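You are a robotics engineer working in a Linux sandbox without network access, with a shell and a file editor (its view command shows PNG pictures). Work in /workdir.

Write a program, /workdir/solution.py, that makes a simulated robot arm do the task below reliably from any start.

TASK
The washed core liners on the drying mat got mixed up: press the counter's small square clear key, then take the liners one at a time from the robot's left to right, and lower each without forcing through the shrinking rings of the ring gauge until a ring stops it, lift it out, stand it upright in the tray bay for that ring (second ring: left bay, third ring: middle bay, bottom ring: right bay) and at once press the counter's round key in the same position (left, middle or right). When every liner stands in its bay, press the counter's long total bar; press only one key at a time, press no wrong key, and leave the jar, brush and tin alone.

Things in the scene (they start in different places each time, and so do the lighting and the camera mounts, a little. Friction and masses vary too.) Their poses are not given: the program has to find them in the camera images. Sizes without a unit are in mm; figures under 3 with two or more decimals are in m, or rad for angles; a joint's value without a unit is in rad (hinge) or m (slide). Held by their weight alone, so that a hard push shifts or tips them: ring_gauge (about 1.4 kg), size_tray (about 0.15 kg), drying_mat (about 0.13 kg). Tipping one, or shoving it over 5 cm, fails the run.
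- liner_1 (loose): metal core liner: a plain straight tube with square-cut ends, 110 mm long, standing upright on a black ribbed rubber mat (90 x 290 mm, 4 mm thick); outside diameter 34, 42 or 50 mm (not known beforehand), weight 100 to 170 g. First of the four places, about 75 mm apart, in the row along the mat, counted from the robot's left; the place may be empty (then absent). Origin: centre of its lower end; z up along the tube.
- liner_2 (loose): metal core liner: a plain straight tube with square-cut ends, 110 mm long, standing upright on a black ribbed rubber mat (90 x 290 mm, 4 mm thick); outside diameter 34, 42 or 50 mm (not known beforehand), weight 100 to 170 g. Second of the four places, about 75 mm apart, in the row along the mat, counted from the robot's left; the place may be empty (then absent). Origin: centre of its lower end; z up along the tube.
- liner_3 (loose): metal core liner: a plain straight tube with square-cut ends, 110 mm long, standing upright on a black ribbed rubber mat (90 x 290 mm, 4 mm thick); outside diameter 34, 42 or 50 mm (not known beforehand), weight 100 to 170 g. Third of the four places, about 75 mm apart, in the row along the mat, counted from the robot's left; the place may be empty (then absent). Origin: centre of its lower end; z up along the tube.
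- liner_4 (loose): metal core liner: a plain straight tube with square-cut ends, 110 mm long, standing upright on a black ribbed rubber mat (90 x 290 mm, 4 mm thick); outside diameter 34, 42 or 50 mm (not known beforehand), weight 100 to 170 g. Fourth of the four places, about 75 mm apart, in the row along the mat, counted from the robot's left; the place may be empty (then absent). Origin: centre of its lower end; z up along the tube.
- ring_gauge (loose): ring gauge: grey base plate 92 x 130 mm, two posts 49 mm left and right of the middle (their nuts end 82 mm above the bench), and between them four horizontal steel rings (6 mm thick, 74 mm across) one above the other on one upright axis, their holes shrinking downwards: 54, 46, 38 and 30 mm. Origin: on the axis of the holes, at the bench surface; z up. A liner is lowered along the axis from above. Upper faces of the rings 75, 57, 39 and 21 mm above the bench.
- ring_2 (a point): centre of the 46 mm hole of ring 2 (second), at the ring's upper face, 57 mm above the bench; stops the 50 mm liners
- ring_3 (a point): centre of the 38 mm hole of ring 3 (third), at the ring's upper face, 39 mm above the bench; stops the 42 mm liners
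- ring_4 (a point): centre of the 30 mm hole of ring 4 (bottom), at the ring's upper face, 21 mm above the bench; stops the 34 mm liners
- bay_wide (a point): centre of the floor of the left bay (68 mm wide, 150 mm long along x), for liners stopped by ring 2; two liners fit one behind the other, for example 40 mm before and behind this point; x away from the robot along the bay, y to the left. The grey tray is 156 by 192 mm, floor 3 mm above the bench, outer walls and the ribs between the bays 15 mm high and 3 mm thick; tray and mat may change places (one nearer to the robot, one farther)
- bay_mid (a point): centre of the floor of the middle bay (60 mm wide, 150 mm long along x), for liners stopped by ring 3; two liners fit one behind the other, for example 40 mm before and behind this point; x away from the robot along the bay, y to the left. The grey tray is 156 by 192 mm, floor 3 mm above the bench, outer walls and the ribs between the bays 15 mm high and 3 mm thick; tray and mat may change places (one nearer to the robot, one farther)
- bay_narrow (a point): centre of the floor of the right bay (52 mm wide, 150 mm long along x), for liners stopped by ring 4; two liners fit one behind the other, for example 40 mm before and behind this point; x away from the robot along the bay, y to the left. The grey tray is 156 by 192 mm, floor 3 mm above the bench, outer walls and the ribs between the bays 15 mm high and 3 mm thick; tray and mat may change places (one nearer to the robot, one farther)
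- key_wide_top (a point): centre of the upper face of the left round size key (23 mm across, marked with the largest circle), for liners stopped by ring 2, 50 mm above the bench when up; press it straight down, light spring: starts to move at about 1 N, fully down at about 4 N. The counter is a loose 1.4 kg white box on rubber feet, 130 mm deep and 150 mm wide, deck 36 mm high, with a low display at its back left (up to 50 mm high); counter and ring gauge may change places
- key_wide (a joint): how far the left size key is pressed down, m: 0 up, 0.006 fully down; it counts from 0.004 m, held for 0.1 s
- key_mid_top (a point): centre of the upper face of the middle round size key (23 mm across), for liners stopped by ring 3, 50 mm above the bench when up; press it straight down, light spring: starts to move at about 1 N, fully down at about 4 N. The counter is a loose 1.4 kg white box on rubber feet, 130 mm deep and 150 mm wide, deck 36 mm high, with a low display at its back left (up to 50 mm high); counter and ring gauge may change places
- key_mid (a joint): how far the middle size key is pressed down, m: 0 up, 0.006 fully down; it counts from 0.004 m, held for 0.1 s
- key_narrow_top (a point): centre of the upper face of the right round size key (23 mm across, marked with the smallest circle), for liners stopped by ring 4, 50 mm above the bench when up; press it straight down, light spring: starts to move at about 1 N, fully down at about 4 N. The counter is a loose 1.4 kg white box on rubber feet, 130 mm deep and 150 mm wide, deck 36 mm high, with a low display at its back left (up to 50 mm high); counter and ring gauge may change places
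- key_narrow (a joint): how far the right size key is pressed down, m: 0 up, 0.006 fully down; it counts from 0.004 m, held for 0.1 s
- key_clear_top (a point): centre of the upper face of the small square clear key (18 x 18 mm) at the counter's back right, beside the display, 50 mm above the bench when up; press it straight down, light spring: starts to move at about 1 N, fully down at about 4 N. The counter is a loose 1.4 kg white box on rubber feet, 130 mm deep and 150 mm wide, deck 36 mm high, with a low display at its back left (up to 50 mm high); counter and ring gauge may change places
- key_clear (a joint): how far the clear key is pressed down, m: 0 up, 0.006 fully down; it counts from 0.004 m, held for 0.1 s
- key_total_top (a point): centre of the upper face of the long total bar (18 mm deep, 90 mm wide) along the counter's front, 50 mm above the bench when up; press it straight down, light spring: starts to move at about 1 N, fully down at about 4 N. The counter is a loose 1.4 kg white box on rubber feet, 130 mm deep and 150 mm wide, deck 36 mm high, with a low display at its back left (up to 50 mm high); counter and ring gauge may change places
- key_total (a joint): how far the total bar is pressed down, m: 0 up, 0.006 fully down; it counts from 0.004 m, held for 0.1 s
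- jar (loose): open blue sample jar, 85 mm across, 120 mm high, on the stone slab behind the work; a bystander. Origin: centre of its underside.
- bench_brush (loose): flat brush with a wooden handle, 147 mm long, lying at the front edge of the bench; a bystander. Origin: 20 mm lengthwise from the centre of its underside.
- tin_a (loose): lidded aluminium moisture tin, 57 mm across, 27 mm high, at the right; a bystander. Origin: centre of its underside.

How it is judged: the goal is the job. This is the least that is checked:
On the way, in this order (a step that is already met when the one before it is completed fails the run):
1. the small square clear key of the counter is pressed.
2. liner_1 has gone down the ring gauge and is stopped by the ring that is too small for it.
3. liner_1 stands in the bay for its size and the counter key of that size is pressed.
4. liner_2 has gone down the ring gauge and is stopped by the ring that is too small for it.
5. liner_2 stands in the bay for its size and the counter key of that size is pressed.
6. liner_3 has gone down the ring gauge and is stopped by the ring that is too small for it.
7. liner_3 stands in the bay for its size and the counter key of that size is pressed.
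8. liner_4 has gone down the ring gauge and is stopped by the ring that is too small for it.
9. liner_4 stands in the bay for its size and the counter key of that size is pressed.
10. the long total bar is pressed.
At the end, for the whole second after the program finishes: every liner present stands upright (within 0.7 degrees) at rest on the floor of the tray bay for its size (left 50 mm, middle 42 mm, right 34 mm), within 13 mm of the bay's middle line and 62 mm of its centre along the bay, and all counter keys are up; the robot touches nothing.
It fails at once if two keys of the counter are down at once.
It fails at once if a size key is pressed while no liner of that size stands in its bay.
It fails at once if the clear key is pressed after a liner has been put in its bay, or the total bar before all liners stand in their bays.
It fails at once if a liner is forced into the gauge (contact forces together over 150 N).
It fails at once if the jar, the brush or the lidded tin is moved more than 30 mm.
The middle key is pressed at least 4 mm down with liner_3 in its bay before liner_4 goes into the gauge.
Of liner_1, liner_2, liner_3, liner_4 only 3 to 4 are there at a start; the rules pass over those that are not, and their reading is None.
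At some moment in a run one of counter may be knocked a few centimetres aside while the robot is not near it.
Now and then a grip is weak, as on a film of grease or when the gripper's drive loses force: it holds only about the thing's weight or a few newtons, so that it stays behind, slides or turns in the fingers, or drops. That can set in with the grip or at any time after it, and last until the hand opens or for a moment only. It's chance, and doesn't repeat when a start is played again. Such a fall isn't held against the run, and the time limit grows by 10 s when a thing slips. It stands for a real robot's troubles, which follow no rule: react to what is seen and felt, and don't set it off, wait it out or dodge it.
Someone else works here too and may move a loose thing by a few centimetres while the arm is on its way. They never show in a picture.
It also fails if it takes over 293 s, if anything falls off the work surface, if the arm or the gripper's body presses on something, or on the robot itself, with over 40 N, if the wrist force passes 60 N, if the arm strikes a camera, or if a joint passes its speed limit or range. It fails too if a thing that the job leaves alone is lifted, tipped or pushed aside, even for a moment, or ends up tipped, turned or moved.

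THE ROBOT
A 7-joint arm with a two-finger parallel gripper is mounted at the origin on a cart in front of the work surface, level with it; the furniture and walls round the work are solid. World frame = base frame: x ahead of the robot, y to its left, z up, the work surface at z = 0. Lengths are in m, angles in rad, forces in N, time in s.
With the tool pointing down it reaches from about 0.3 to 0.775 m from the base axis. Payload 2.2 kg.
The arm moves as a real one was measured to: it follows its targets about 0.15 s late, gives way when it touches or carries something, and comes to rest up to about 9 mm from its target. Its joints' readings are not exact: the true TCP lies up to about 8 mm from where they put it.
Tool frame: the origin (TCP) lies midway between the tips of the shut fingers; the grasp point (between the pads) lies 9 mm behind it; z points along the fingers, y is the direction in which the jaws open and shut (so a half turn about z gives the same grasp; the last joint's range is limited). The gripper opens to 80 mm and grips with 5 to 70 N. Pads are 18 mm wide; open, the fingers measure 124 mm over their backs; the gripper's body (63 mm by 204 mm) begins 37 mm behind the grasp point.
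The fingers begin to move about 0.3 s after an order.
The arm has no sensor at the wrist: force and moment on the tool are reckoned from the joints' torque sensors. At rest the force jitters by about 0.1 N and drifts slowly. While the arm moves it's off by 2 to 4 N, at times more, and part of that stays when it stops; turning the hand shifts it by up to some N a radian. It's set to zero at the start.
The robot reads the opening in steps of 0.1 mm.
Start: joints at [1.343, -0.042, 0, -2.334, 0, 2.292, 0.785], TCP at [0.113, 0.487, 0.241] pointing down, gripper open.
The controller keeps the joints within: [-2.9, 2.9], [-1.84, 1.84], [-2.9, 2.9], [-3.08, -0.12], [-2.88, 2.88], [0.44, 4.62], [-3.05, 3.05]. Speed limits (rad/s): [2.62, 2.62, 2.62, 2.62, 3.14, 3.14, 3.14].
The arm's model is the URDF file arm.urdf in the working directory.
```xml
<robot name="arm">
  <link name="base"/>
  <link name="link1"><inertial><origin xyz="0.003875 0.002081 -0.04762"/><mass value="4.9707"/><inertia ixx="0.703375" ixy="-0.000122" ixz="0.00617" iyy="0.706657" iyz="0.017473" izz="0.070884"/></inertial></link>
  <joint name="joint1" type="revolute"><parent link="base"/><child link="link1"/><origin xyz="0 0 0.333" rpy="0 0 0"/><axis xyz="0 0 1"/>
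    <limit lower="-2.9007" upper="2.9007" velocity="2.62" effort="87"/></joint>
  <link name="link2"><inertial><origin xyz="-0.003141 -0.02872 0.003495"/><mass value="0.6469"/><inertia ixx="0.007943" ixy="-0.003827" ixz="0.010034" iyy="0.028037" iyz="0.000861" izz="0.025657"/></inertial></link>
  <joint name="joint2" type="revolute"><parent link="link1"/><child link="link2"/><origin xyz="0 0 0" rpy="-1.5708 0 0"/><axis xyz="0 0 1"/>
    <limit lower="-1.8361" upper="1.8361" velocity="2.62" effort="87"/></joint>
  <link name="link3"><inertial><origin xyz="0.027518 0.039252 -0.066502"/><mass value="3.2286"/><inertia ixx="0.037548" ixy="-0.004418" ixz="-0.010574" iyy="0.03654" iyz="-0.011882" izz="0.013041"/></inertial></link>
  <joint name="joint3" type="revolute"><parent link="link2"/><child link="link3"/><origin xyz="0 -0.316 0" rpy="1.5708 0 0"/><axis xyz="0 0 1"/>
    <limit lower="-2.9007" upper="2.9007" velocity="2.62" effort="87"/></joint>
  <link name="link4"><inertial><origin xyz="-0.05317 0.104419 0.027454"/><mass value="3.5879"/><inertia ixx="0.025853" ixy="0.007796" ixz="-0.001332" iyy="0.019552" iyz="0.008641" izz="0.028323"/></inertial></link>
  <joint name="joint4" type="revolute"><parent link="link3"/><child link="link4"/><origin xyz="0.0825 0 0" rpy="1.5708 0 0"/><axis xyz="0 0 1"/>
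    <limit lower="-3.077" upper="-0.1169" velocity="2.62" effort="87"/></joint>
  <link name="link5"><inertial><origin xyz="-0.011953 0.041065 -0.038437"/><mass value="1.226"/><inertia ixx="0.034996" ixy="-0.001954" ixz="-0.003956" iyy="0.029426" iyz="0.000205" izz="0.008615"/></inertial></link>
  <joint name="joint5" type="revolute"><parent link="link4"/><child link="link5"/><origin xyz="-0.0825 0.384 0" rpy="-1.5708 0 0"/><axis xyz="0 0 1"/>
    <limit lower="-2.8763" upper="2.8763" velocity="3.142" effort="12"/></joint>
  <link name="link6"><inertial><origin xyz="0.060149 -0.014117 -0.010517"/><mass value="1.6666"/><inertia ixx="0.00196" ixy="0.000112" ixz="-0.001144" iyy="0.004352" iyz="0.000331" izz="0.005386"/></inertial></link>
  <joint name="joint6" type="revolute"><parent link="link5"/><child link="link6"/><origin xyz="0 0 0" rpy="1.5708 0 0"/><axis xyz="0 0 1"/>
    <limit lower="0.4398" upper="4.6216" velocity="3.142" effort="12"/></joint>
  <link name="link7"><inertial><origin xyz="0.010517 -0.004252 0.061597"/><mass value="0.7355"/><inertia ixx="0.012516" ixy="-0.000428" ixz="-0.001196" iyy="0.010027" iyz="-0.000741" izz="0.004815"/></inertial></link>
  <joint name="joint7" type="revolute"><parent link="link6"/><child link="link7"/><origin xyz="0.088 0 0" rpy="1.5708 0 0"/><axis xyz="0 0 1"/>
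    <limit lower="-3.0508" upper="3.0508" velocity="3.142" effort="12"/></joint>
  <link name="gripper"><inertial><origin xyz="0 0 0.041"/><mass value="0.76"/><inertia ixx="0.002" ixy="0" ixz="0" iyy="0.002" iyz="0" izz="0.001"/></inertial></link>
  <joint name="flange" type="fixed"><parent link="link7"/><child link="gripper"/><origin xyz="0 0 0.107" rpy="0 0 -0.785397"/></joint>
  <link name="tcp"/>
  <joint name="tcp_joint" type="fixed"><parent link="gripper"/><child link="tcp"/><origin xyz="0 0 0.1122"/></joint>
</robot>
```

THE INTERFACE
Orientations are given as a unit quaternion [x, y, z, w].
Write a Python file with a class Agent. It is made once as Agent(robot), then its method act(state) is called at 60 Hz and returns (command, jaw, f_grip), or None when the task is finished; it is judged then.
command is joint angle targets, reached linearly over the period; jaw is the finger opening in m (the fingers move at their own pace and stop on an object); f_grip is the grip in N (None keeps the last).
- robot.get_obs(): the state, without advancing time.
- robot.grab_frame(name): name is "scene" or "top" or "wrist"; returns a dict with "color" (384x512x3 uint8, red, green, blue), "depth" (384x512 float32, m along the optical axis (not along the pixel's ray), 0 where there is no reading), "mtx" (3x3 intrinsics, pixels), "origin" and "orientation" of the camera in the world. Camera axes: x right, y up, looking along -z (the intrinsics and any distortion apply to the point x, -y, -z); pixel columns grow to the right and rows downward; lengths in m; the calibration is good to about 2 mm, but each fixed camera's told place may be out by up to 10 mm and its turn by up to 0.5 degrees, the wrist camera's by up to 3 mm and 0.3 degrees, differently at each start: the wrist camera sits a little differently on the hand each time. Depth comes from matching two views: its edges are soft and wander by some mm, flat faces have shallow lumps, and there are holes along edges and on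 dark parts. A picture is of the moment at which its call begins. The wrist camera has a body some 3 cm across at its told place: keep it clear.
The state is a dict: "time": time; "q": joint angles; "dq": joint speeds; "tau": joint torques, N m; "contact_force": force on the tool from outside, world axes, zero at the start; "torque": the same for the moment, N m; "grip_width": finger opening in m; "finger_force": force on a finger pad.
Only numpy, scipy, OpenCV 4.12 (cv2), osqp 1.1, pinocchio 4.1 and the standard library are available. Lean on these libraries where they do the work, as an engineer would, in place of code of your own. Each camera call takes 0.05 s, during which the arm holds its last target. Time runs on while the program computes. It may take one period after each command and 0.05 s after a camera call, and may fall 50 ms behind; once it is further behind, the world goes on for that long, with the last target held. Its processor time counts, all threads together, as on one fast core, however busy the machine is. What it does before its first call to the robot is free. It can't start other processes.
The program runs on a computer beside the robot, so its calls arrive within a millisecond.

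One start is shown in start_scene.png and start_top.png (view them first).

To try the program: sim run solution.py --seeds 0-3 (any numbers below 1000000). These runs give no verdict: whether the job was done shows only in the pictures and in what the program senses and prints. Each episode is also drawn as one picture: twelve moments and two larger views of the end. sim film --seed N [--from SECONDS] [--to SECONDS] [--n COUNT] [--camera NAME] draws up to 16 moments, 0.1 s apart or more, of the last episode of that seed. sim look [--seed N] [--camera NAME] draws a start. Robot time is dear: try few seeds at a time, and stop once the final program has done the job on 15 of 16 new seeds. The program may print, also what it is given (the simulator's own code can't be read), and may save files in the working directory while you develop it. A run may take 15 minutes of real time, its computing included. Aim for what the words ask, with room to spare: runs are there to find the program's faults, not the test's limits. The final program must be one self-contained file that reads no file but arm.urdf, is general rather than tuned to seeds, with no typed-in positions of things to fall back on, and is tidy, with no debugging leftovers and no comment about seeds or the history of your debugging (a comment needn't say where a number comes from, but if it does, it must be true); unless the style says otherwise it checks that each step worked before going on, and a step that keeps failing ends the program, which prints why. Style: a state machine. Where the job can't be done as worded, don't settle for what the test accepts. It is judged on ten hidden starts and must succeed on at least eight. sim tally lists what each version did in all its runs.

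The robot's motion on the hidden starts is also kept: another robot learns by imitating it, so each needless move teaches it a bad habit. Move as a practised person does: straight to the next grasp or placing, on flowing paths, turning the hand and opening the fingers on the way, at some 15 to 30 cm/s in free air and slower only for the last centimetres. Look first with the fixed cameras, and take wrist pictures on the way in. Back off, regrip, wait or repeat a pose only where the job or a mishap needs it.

View /workdir/start_scene.png

View /workdir/start_top.png

```bash
cd /workdir; ls -la; sim --help; sim run --help; sim look --help; sim film --help; nproc; python3 -c "import matplotlib; print('mpl')"; which python python3
```

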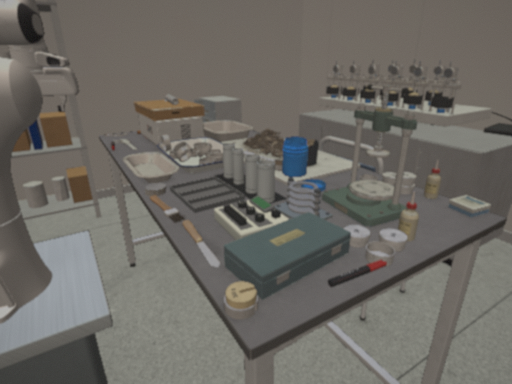

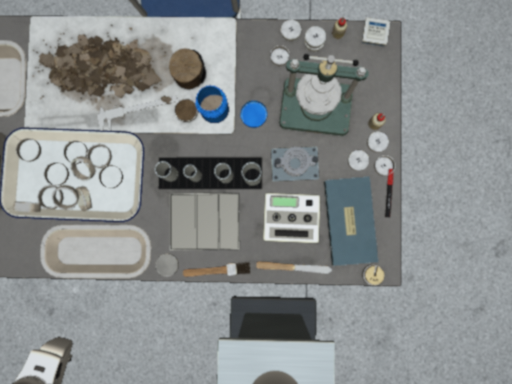

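```text
total 500
drwxr-xr-x  3 agent agent   4096 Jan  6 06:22 .
drwxr-xr-x 23 root  root    4096 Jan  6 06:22 ..
-rw-r--r--  1 agent agent   3568 Jan  1  1970 arm.urdf
drwxr-xr-x  2 agent agent   4096 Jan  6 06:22 pics
-rw-r--r--  1 agent agent 256717 Jan  1  1970 start_scene.png
-rw-r--r--  1 agent agent 236695 Jan  1  1970 start_top.png
usage: sim [-h] {run,look,film,tally} ...

positional arguments:
  {run,look,film,tally}

options:
  -h, --help            show this help message and exit
usage: sim run [-h] [--seeds SEEDS] [--film] program

positional arguments:
  program

options:
  -h, --help     show this help message and exit
  --seeds SEEDS
  --film
usage: sim look [-h] [--seed SEED] [--camera CAMERA]

options:
  -h, --help       show this help message and exit
  --seed SEED
  --camera CAMERA
usage: sim film [-h] [--seed SEED] [--from START] [--to STOP] [--n N]
                [--camera CAMERA]

options:
  -h, --help       show this help message and exit
  --seed SEED
  --from START
  --to STOP
  --n N
  --camera CAMERA
4
/bin/python
/bin/python3
Traceback (most recent call last):
  File "<string>", line 1, in <module>
    import matplotlib; print('mpl')
    ^^^^^^^^^^^^^^^^^
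ModuleNotFoundError: No module named 'matplotlib'
```

```bash
cd /workdir; mkdir -p dev data; cat > dev/cap.py <<'E'
import numpy as np, pickle, time, os
class Agent:
    def __init__(s, robot):
        s.r=robot
    def act(s, st):
        d={'st':st}
        for n in ['top','scene','wrist']:
            d[n]=[s.r.grab_frame(n) for _ in range(3)]
        k=len([f for f in os.listdir('/workdir/data') if f.startswith('cap')])
        pickle.dump(d,open('/workdir/data/cap%d.pkl'%k,'wb'))
        print(k,st)
        for n in ['top','scene','wrist']:
            print(n,{a:b for a,b in d[n][0].items() if a not in('color','depth')})
        return None
E
time sim run dev/cap.py --seeds 0-0; ls data pics
```

```text
seed 0: ran (1.75 s)
  peaks (forces smoothed over 0.04 s; joint_speed as a share of its limit): {'wrist_N': 0.03, 'joint_speed': 0.0}
  printed:
    0 {'time': 0.0, 'q': array([ 1.34289053e+00, -4.23899902e-02,  1.18030469e-04, -2.33548177e+00,
           -6.87642250e-08,  2.29220865e+00,  7.85417627e-01]), 'dq': array([-0.00372106, -0.00165475, -0.00305354, -0.00075058,  0.00158859,
            0.00576121,  0.00056499]), 'tau': array([-6.04115491e-03, -2.69668827e+01, -3.33242926e-02,  2.09498969e+01,
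            4.67716890e-01,  2.33586430e+00,  7.03690610e-02]), 'contact_force': array([0., 0., 0.]), 'torque': array([-0.00331182, -0.00214221, -0.0049815 ]), 'finger_force': 0.0, 'grip_width': 0.08055}
    top {'mtx': array([[499.9974358 ,   0.        , 260.06259426],
           [  0.        , 499.9974358 , 190.94695502],
           [  0.        ,   0.        ,   1.        ]]), 'origin': array([0.45320452, 0.06296478, 1.3757378 ]), 'orientation': array([-0.03182798,  0.03281757,  0.70640583, -0.7063291 ])}
    scene {'mtx': array([[323.40226659,   0.        , 257.38961502],
           [  0.        , 323.40226659, 187.75561055],
           [  0.        ,   0.        ,   1.        ]]), 'origin': array([ 0.15047951, -0.64688059,  0.36620494]), 'orientation': array([ 0.55053755, -0.13921146, -0.22974046,  0.79040996])}
    wrist {'mtx': array([[354.49150459,   0.        , 255.68607248],
           [  0.        , 354.49150459, 189.48776832],
           [  0.        ,   0.        ,   1.        ]]), 'origin': array([0.11643052, 0.55824121, 0.33148906]), 'orientation': array([-0.16635282,  0.0193723 , -0.11211135,  0.97948073])}
1 run
data:
cap0.pkl

pics:

real	0m14.124s
user	0m0.048s
sys	0m0.020s
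```

```bash
cd /workdir; sim run dev/cap.py --seeds 1-7 | grep -E "seed|top |1\.3|orient"| head -60; ls data pics; cat > dev/v.py <<'E'
import numpy as np,pickle,cv2,sys
from scipy.spatial.transform import Rotation as Rot
def cloud(f):
    K=f['mtx'];d=f['depth'];v,u=np.mgrid[:384,:512]
    p=np.stack([(u-K[0,2])/K[0,0]*d,-(v-K[1,2])/K[1,1]*d,-d],-1)
    return p@Rot.from_quat(f['orientation']).as_matrix().T+f['origin']
if __name__=='__main__':
  rows=[]
  for k in range(8):
    d=pickle.load(open(f'data/cap{k}.pkl','rb'));f=d['top'][0]
    P=cloud(f);z=P[...,2]
    im=cv2.applyColorMap(np.clip((z+.01)/.13*255,0,255).astype('u1'),cv2.COLORMAP_TURBO);im[f['depth']==0]=0
    c=f['color'][...,::-1]
    s=np.s_[110:290,130:380]
    rows.append(np.hstack([cv2.resize(a[s],None,fx=3,fy=3,interpolation=cv2.INTER_CUBIC if a is c else 0) for a in (c,im)]))
  cv2.imwrite('data/a.png',np.vstack(rows[:3]));cv2.imwrite('data/b.png',np.vstack(rows[3:6]))
  cv2.imwrite('data/c.png',np.vstack([np.hstack([pickle.load(open(f'data/cap{k}.pkl','rb'))['top'][0]['color'][...,::-1] for k in r]) for r in ((0,1,2),(3,4,5),(6,7,7))]))
E
python dev/v.py
```

View /workdir/data/a.png

View /workdir/data/c.png

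```text
seed 1: ran (1.75 s)
    3 {'time': 0.0, 'q': array([ 1.34290186e+00, -4.23796059e-02,  1.02228363e-04, -2.33549305e+00,
    top {'mtx': array([[499.9974358 ,   0.        , 260.06259426],
           [  0.        ,   0.        ,   1.        ]]), 'origin': array([0.44803365, 0.05378413, 1.36807807]), 'orientation': array([-0.02260587,  0.02492326,  0.71340383, -0.69994484])}
           [  0.        ,   0.        ,   1.        ]]), 'origin': array([ 0.16838107, -0.62732736,  0.36504324]), 'orientation': array([ 0.54553055, -0.15194387, -0.22365351,  0.79327712])}
           [  0.        ,   0.        ,   1.        ]]), 'origin': array([0.11642581, 0.55824267, 0.33148738]), 'orientation': array([-0.16635282,  0.0193723 , -0.11211135,  0.97948073])}
seed 2: ran (1.75 s)
    2 {'time': 0.0, 'q': array([ 1.34291711e+00, -4.23792180e-02,  1.09516013e-04, -2.33548283e+00,
    top {'mtx': array([[499.9974358 ,   0.        , 260.06259426],
           [  0.        ,   0.        ,   1.        ]]), 'origin': array([0.43781214, 0.04434664, 1.40141604]), 'orientation': array([-0.03378662,  0.03010242,  0.71699708, -0.69560584])}
           [  0.        ,   0.        ,   1.        ]]), 'origin': array([ 0.14453276, -0.64395764,  0.37083124]), 'orientation': array([ 0.54198151, -0.15136178, -0.21976524,  0.79689955])}
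           [  0.        ,   0.        ,   1.        ]]), 'origin': array([0.1164206 , 0.55824338, 0.33148574]), 'orientation': array([-0.16635282,  0.0193723 , -0.11211135,  0.97948073])}
seed 3: ran (1.75 s)
    1 {'time': 0.0, 'q': array([ 1.34290612e+00, -4.23812568e-02,  9.81986637e-05, -2.33548411e+00,
    top {'mtx': array([[499.9974358 ,   0.        , 260.06259426],
           [  0.        ,   0.        ,   1.        ]]), 'origin': array([0.45259701, 0.04416953, 1.39548911]), 'orientation': array([-0.02671429,  0.02614311,  0.7109746 , -0.70222362])}
           [  0.        ,   0.        ,   1.        ]]), 'origin': array([ 0.15538728, -0.63137814,  0.37538481]), 'orientation': array([ 0.54503669, -0.15355355, -0.20113387,  0.79931313])}
           [  0.        ,   0.        ,   1.        ]]), 'origin': array([0.11642801, 0.55824311, 0.33148791]), 'orientation': array([-0.16635282,  0.0193723 , -0.11211135,  0.97948073])}
seed 4: ran (1.75 s)
    4 {'time': 0.0, 'q': array([ 1.34290453e+00, -4.23791288e-02,  1.06316328e-04, -2.33547503e+00,
    top {'mtx': array([[499.9974358 ,   0.        , 260.06259426],
           [  0.        ,   0.        ,   1.        ]]), 'origin': array([0.45073827, 0.05240127, 1.36285632]), 'orientation': array([-0.03156134,  0.03550412,  0.71848679, -0.69391647])}
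           [  0.        ,   0.        ,   1.        ]]), 'origin': array([ 0.16092365, -0.62112826,  0.39002473]), 'orientation': array([ 0.52853981, -0.14932913, -0.22503195,  0.80480252])}
           [  0.        ,   0.        ,   1.        ]]), 'origin': array([0.11642532, 0.5582424 , 0.3314873 ]), 'orientation': array([-0.16635282,  0.0193723 , -0.11211135,  0.97948073])}
seed 5: ran (1.75 s)
    5 {'time': 0.0, 'q': array([ 1.34290698e+00, -4.23911436e-02,  1.03370020e-04, -2.33550139e+00,
    top {'mtx': array([[499.9974358 ,   0.        , 260.06259426],
           [  0.        ,   0.        ,   1.        ]]), 'origin': array([0.42538314, 0.05124216, 1.39543089]), 'orientation': array([-0.03493617,  0.03713943,  0.71420932, -0.69807247])}
           [  0.        ,   0.        ,   1.        ]]), 'origin': array([ 0.15739922, -0.61632007,  0.3670275 ]), 'orientation': array([ 0.55421102, -0.15444294, -0.23123441,  0.78455603])}
           [  0.        ,   0.        ,   1.        ]]), 'origin': array([0.11642374, 0.55824274, 0.33148677]), 'orientation': array([-0.16635282,  0.0193723 , -0.11211135,  0.97948073])}
seed 6: ran (1.75 s)
    6 {'time': 0.0, 'q': array([ 1.34288951e+00, -4.23930047e-02,  1.02960750e-04, -2.33548898e+00,
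    top {'mtx': array([[499.9974358 ,   0.        , 260.06259426],
           [  0.        ,   0.        ,   1.        ]]), 'origin': array([0.43150368, 0.03431257, 1.39550679]), 'orientation': array([ 0.03140933, -0.03033039, -0.69707117,  0.71567123])}
           [  0.        ,   0.        ,   1.        ]]), 'origin': array([ 0.16901332, -0.61499132,  0.39168131]), 'orientation': array([ 0.54426813, -0.14428227, -0.22679345,  0.79468205])}
           [  0.        ,   0.        ,   1.        ]]), 'origin': array([0.1164267 , 0.55824308, 0.33148754]), 'orientation': array([-0.16635282,  0.0193723 , -0.11211135,  0.97948073])}
seed 7: ran (1.75 s)
    7 {'time': 0.0, 'q': array([ 1.34289366e+00, -4.23787424e-02,  1.00546454e-04, -2.33550574e+00,
    top {'mtx': array([[499.9974358 ,   0.        , 260.06259426],
           [  0.        ,   0.        ,   1.        ]]), 'origin': array([0.44775077, 0.0618982 , 1.3647117 ]), 'orientation': array([-0.01667223,  0.03689087,  0.71067489, -0.70235482])}
           [  0.        ,   0.        ,   1.        ]]), 'origin': array([ 0.13621256, -0.63696169,  0.36198932]), 'orientation': array([ 0.55680083, -0.1598803 , -0.23859933,  0.77941099])}
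           [  0.        ,   0.        ,   1.        ]]), 'origin': array([0.1164226 , 0.55824539, 0.33148585]), 'orientation': array([-0.16635282,  0.0193723 , -0.11211135,  0.97948073])}
data:
cap0.pkl
cap1.pkl
cap2.pkl
cap3.pkl
cap4.pkl
cap5.pkl
cap6.pkl
cap7.pkl

pics:
```

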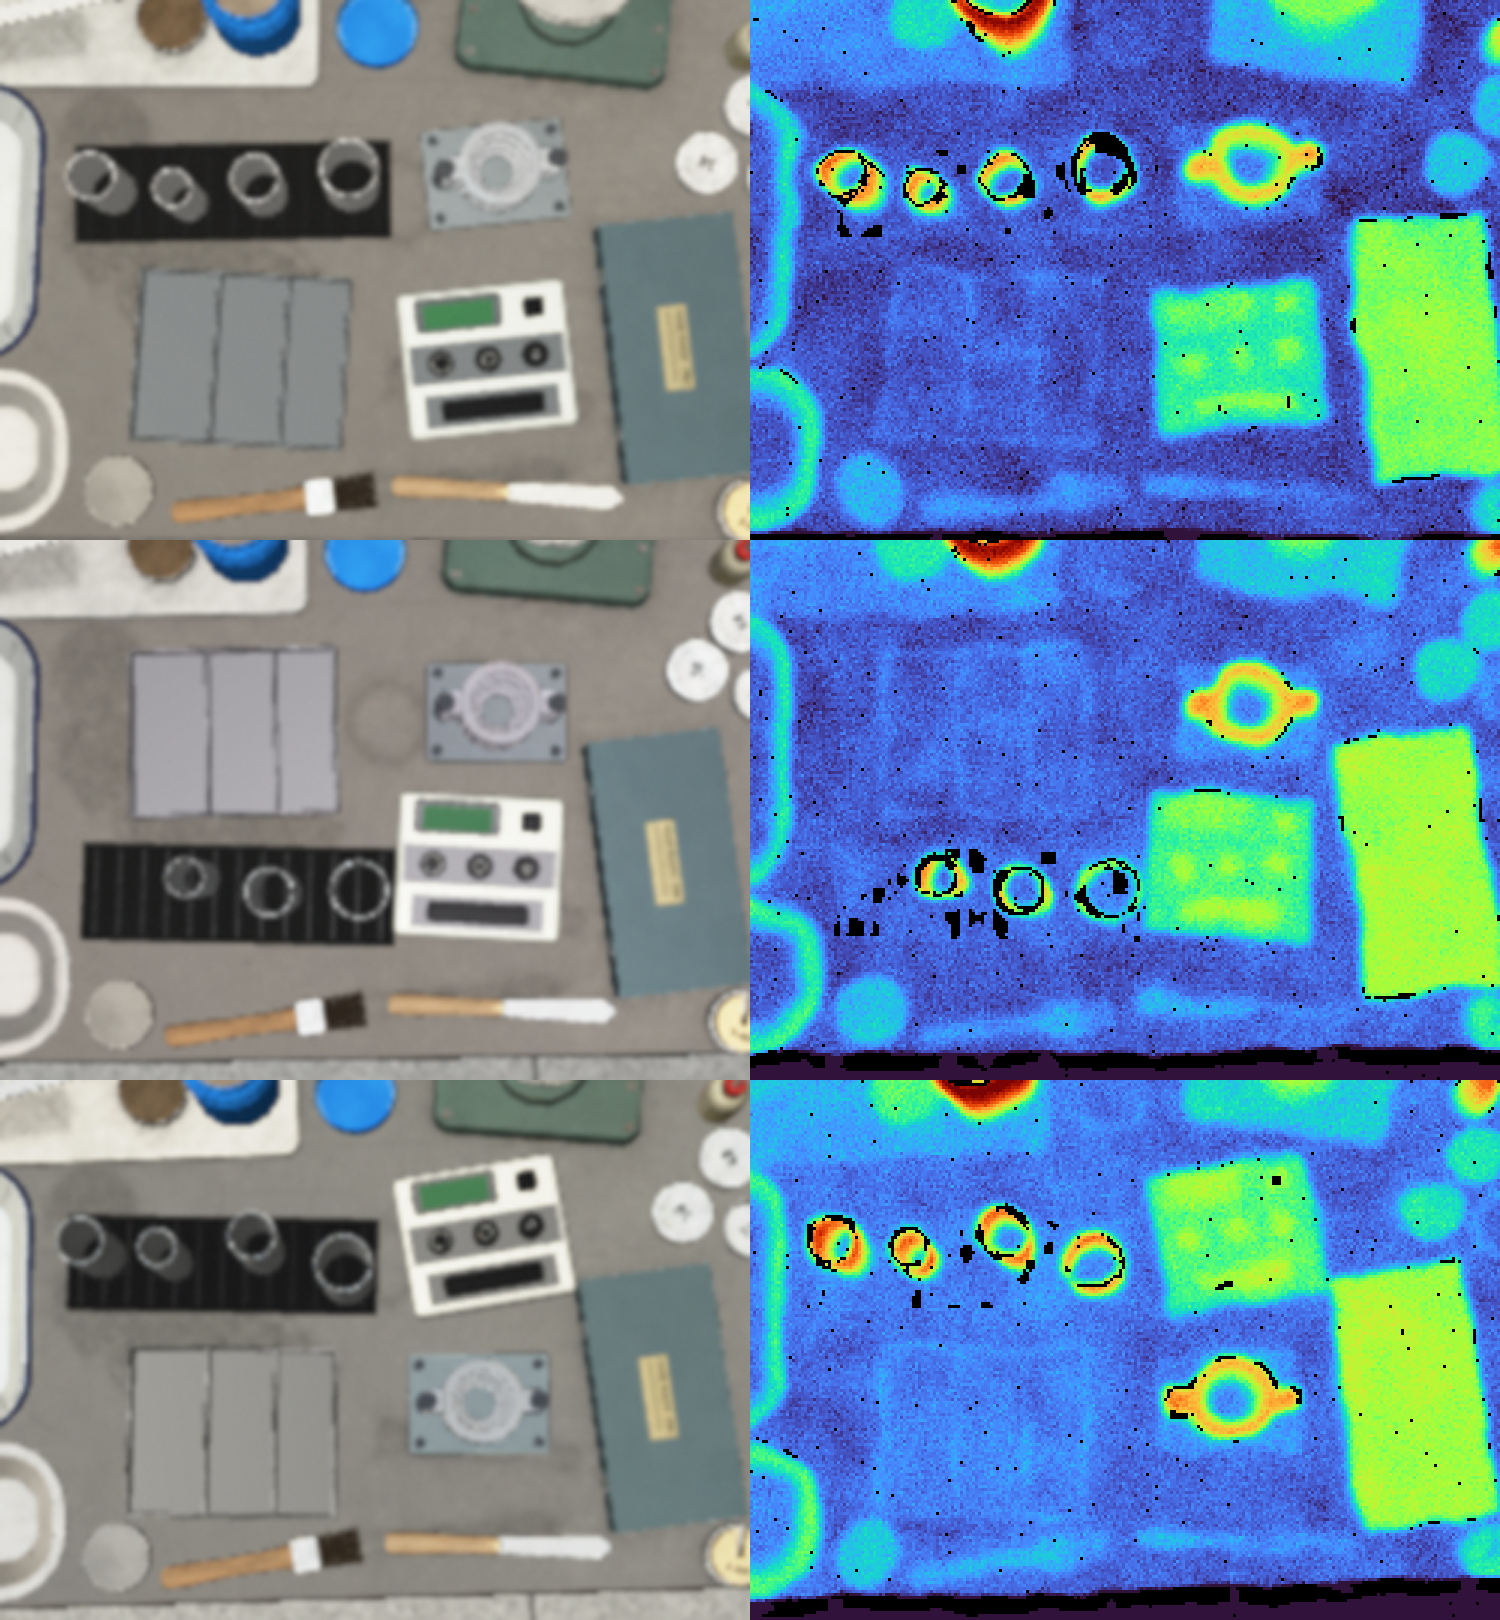

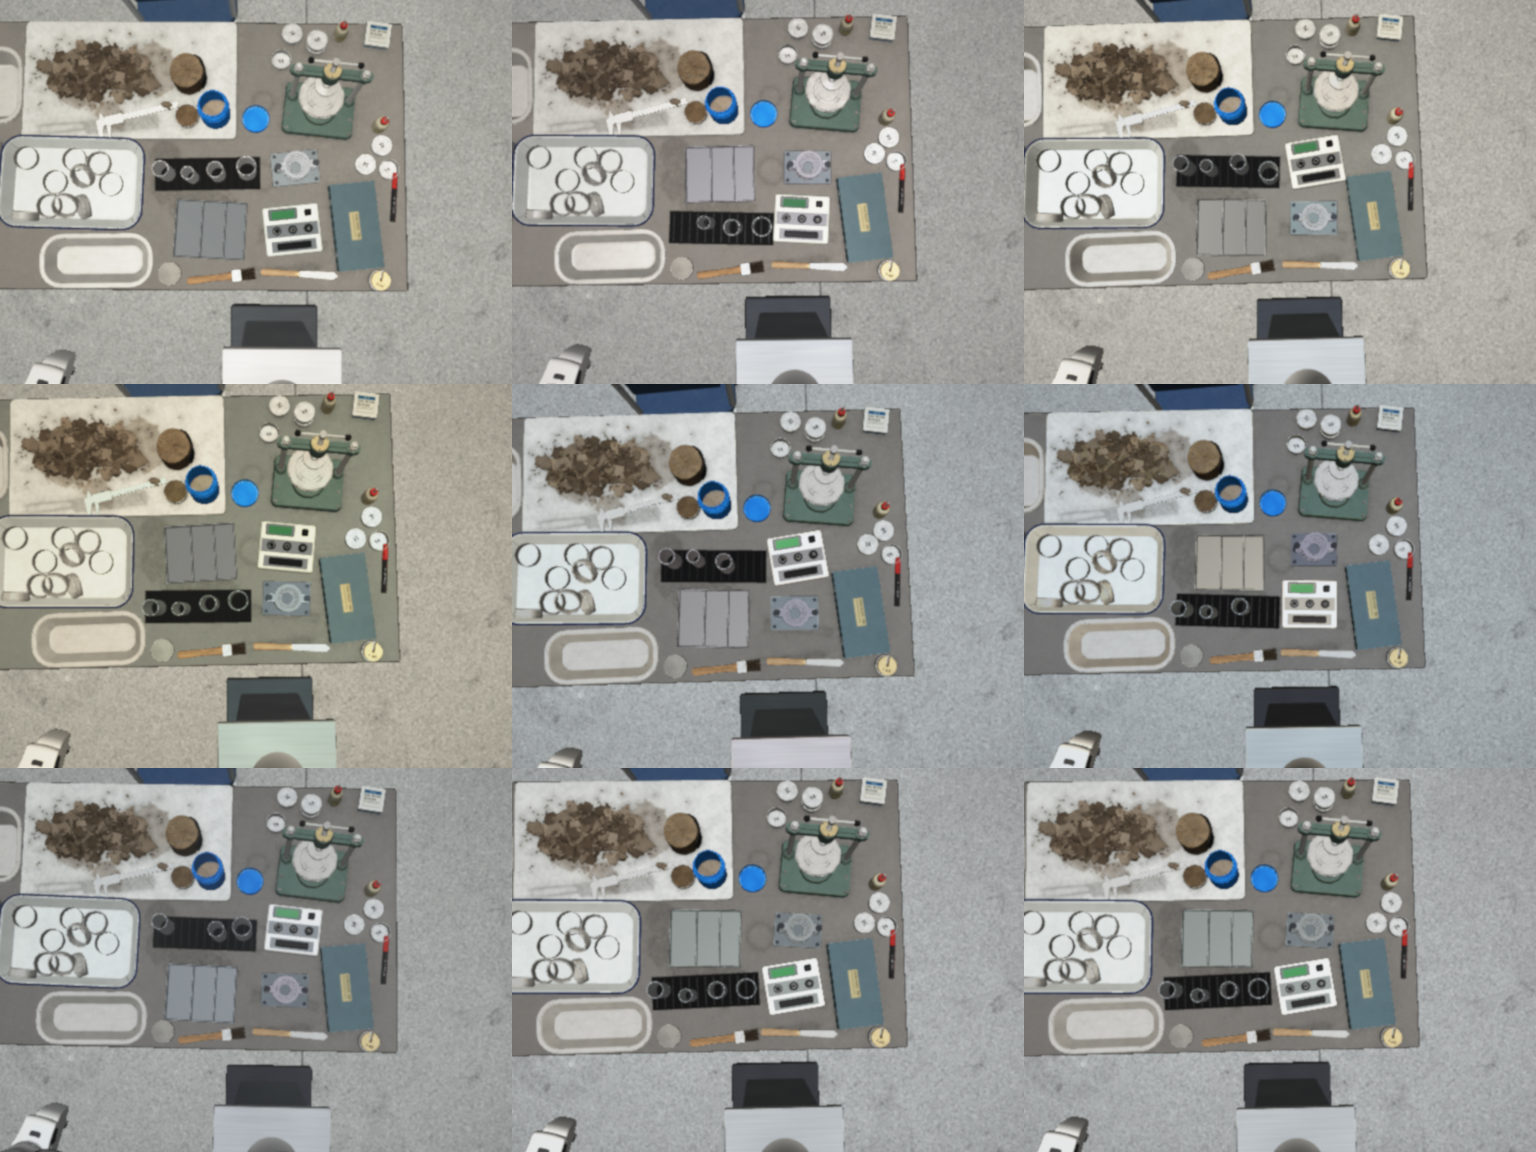

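```bash
cd /workdir; cat > dev/v2.py <<'E'
from v import *
d=pickle.load(open('data/cap0.pkl','rb'))
for n in ['top','scene','wrist']: print(d[n][0].keys(), np.std(d[n][0]['color'].astype(float)-d[n][1]['color']), np.median(abs(d[n][0]['depth']-d[n][1]['depth'])))
def dv(f,lo,hi):
    im=cv2.applyColorMap(np.clip((f['depth']-lo)/(hi-lo)*255,0,255).astype('u1'),cv2.COLORMAP_TURBO);im[f['depth']==0]=0;return im
f=d['wrist'][0]
a=np.hstack([f['color'][...,::-1],dv(f,0,.4)])
H=np.full((400,512),-.05)
for n in ['top','scene']:
    P=cloud(d[n][0])[d[n][0]['depth']>0]
    i=((1.0-P[:,0])/.002).astype(int);j=((.512-P[:,1])/.002).astype(int);ok=(i>=0)&(i<400)&(j>=0)&(j<512)
    np.maximum.at(H,(i[ok],j[ok]),P[ok,2])
im=cv2.applyColorMap(np.clip(H/.3*255,0,255).astype('u1'),cv2.COLORMAP_TURBO)
im[::50]=128;im[:,6::50]=128
cv2.imwrite('data/a.png',np.vstack([a,cv2.resize(im,None,fx=2,fy=2,interpolation=0)]))
import pinocchio as pin
m=pin.buildModelFromUrdf('arm.urdf');D=m.createData();pin.framesForwardKinematics(m,D,d['st']['q']);T=D.oMf[m.getFrameId('tcp')]
print(T);print(T.rotation.T@(f['origin']-T.translation));print(T.rotation.T@Rot.from_quat(f['orientation']).as_matrix())
E
python dev/v2.py
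```

View /workdir/data/a.png

```text
dict_keys(['color', 'depth', 'mtx', 'origin', 'orientation']) 0.6568981153418568 0.00420475
dict_keys(['color', 'depth', 'mtx', 'origin', 'orientation']) 1.3561671055024025 0.003484249
dict_keys(['color', 'depth', 'mtx', 'origin', 'orientation']) 1.269819219045172 0.0019875765
  R =
    0.225843     0.974164 -0.000201657
    0.974163    -0.225843 -0.000859796
-0.000883125 -2.26819e-06           -1
  p = 0.112794 0.486592 0.240968

[ 0.07053945 -0.01263932 -0.09058352]
[[-2.29666893e-04  9.44194387e-01  3.29388686e-01]
 [ 9.99999764e-01  3.58570814e-06  6.86973301e-04]
 [ 6.47455244e-04  3.29388766e-01 -9.44194165e-01]]
```

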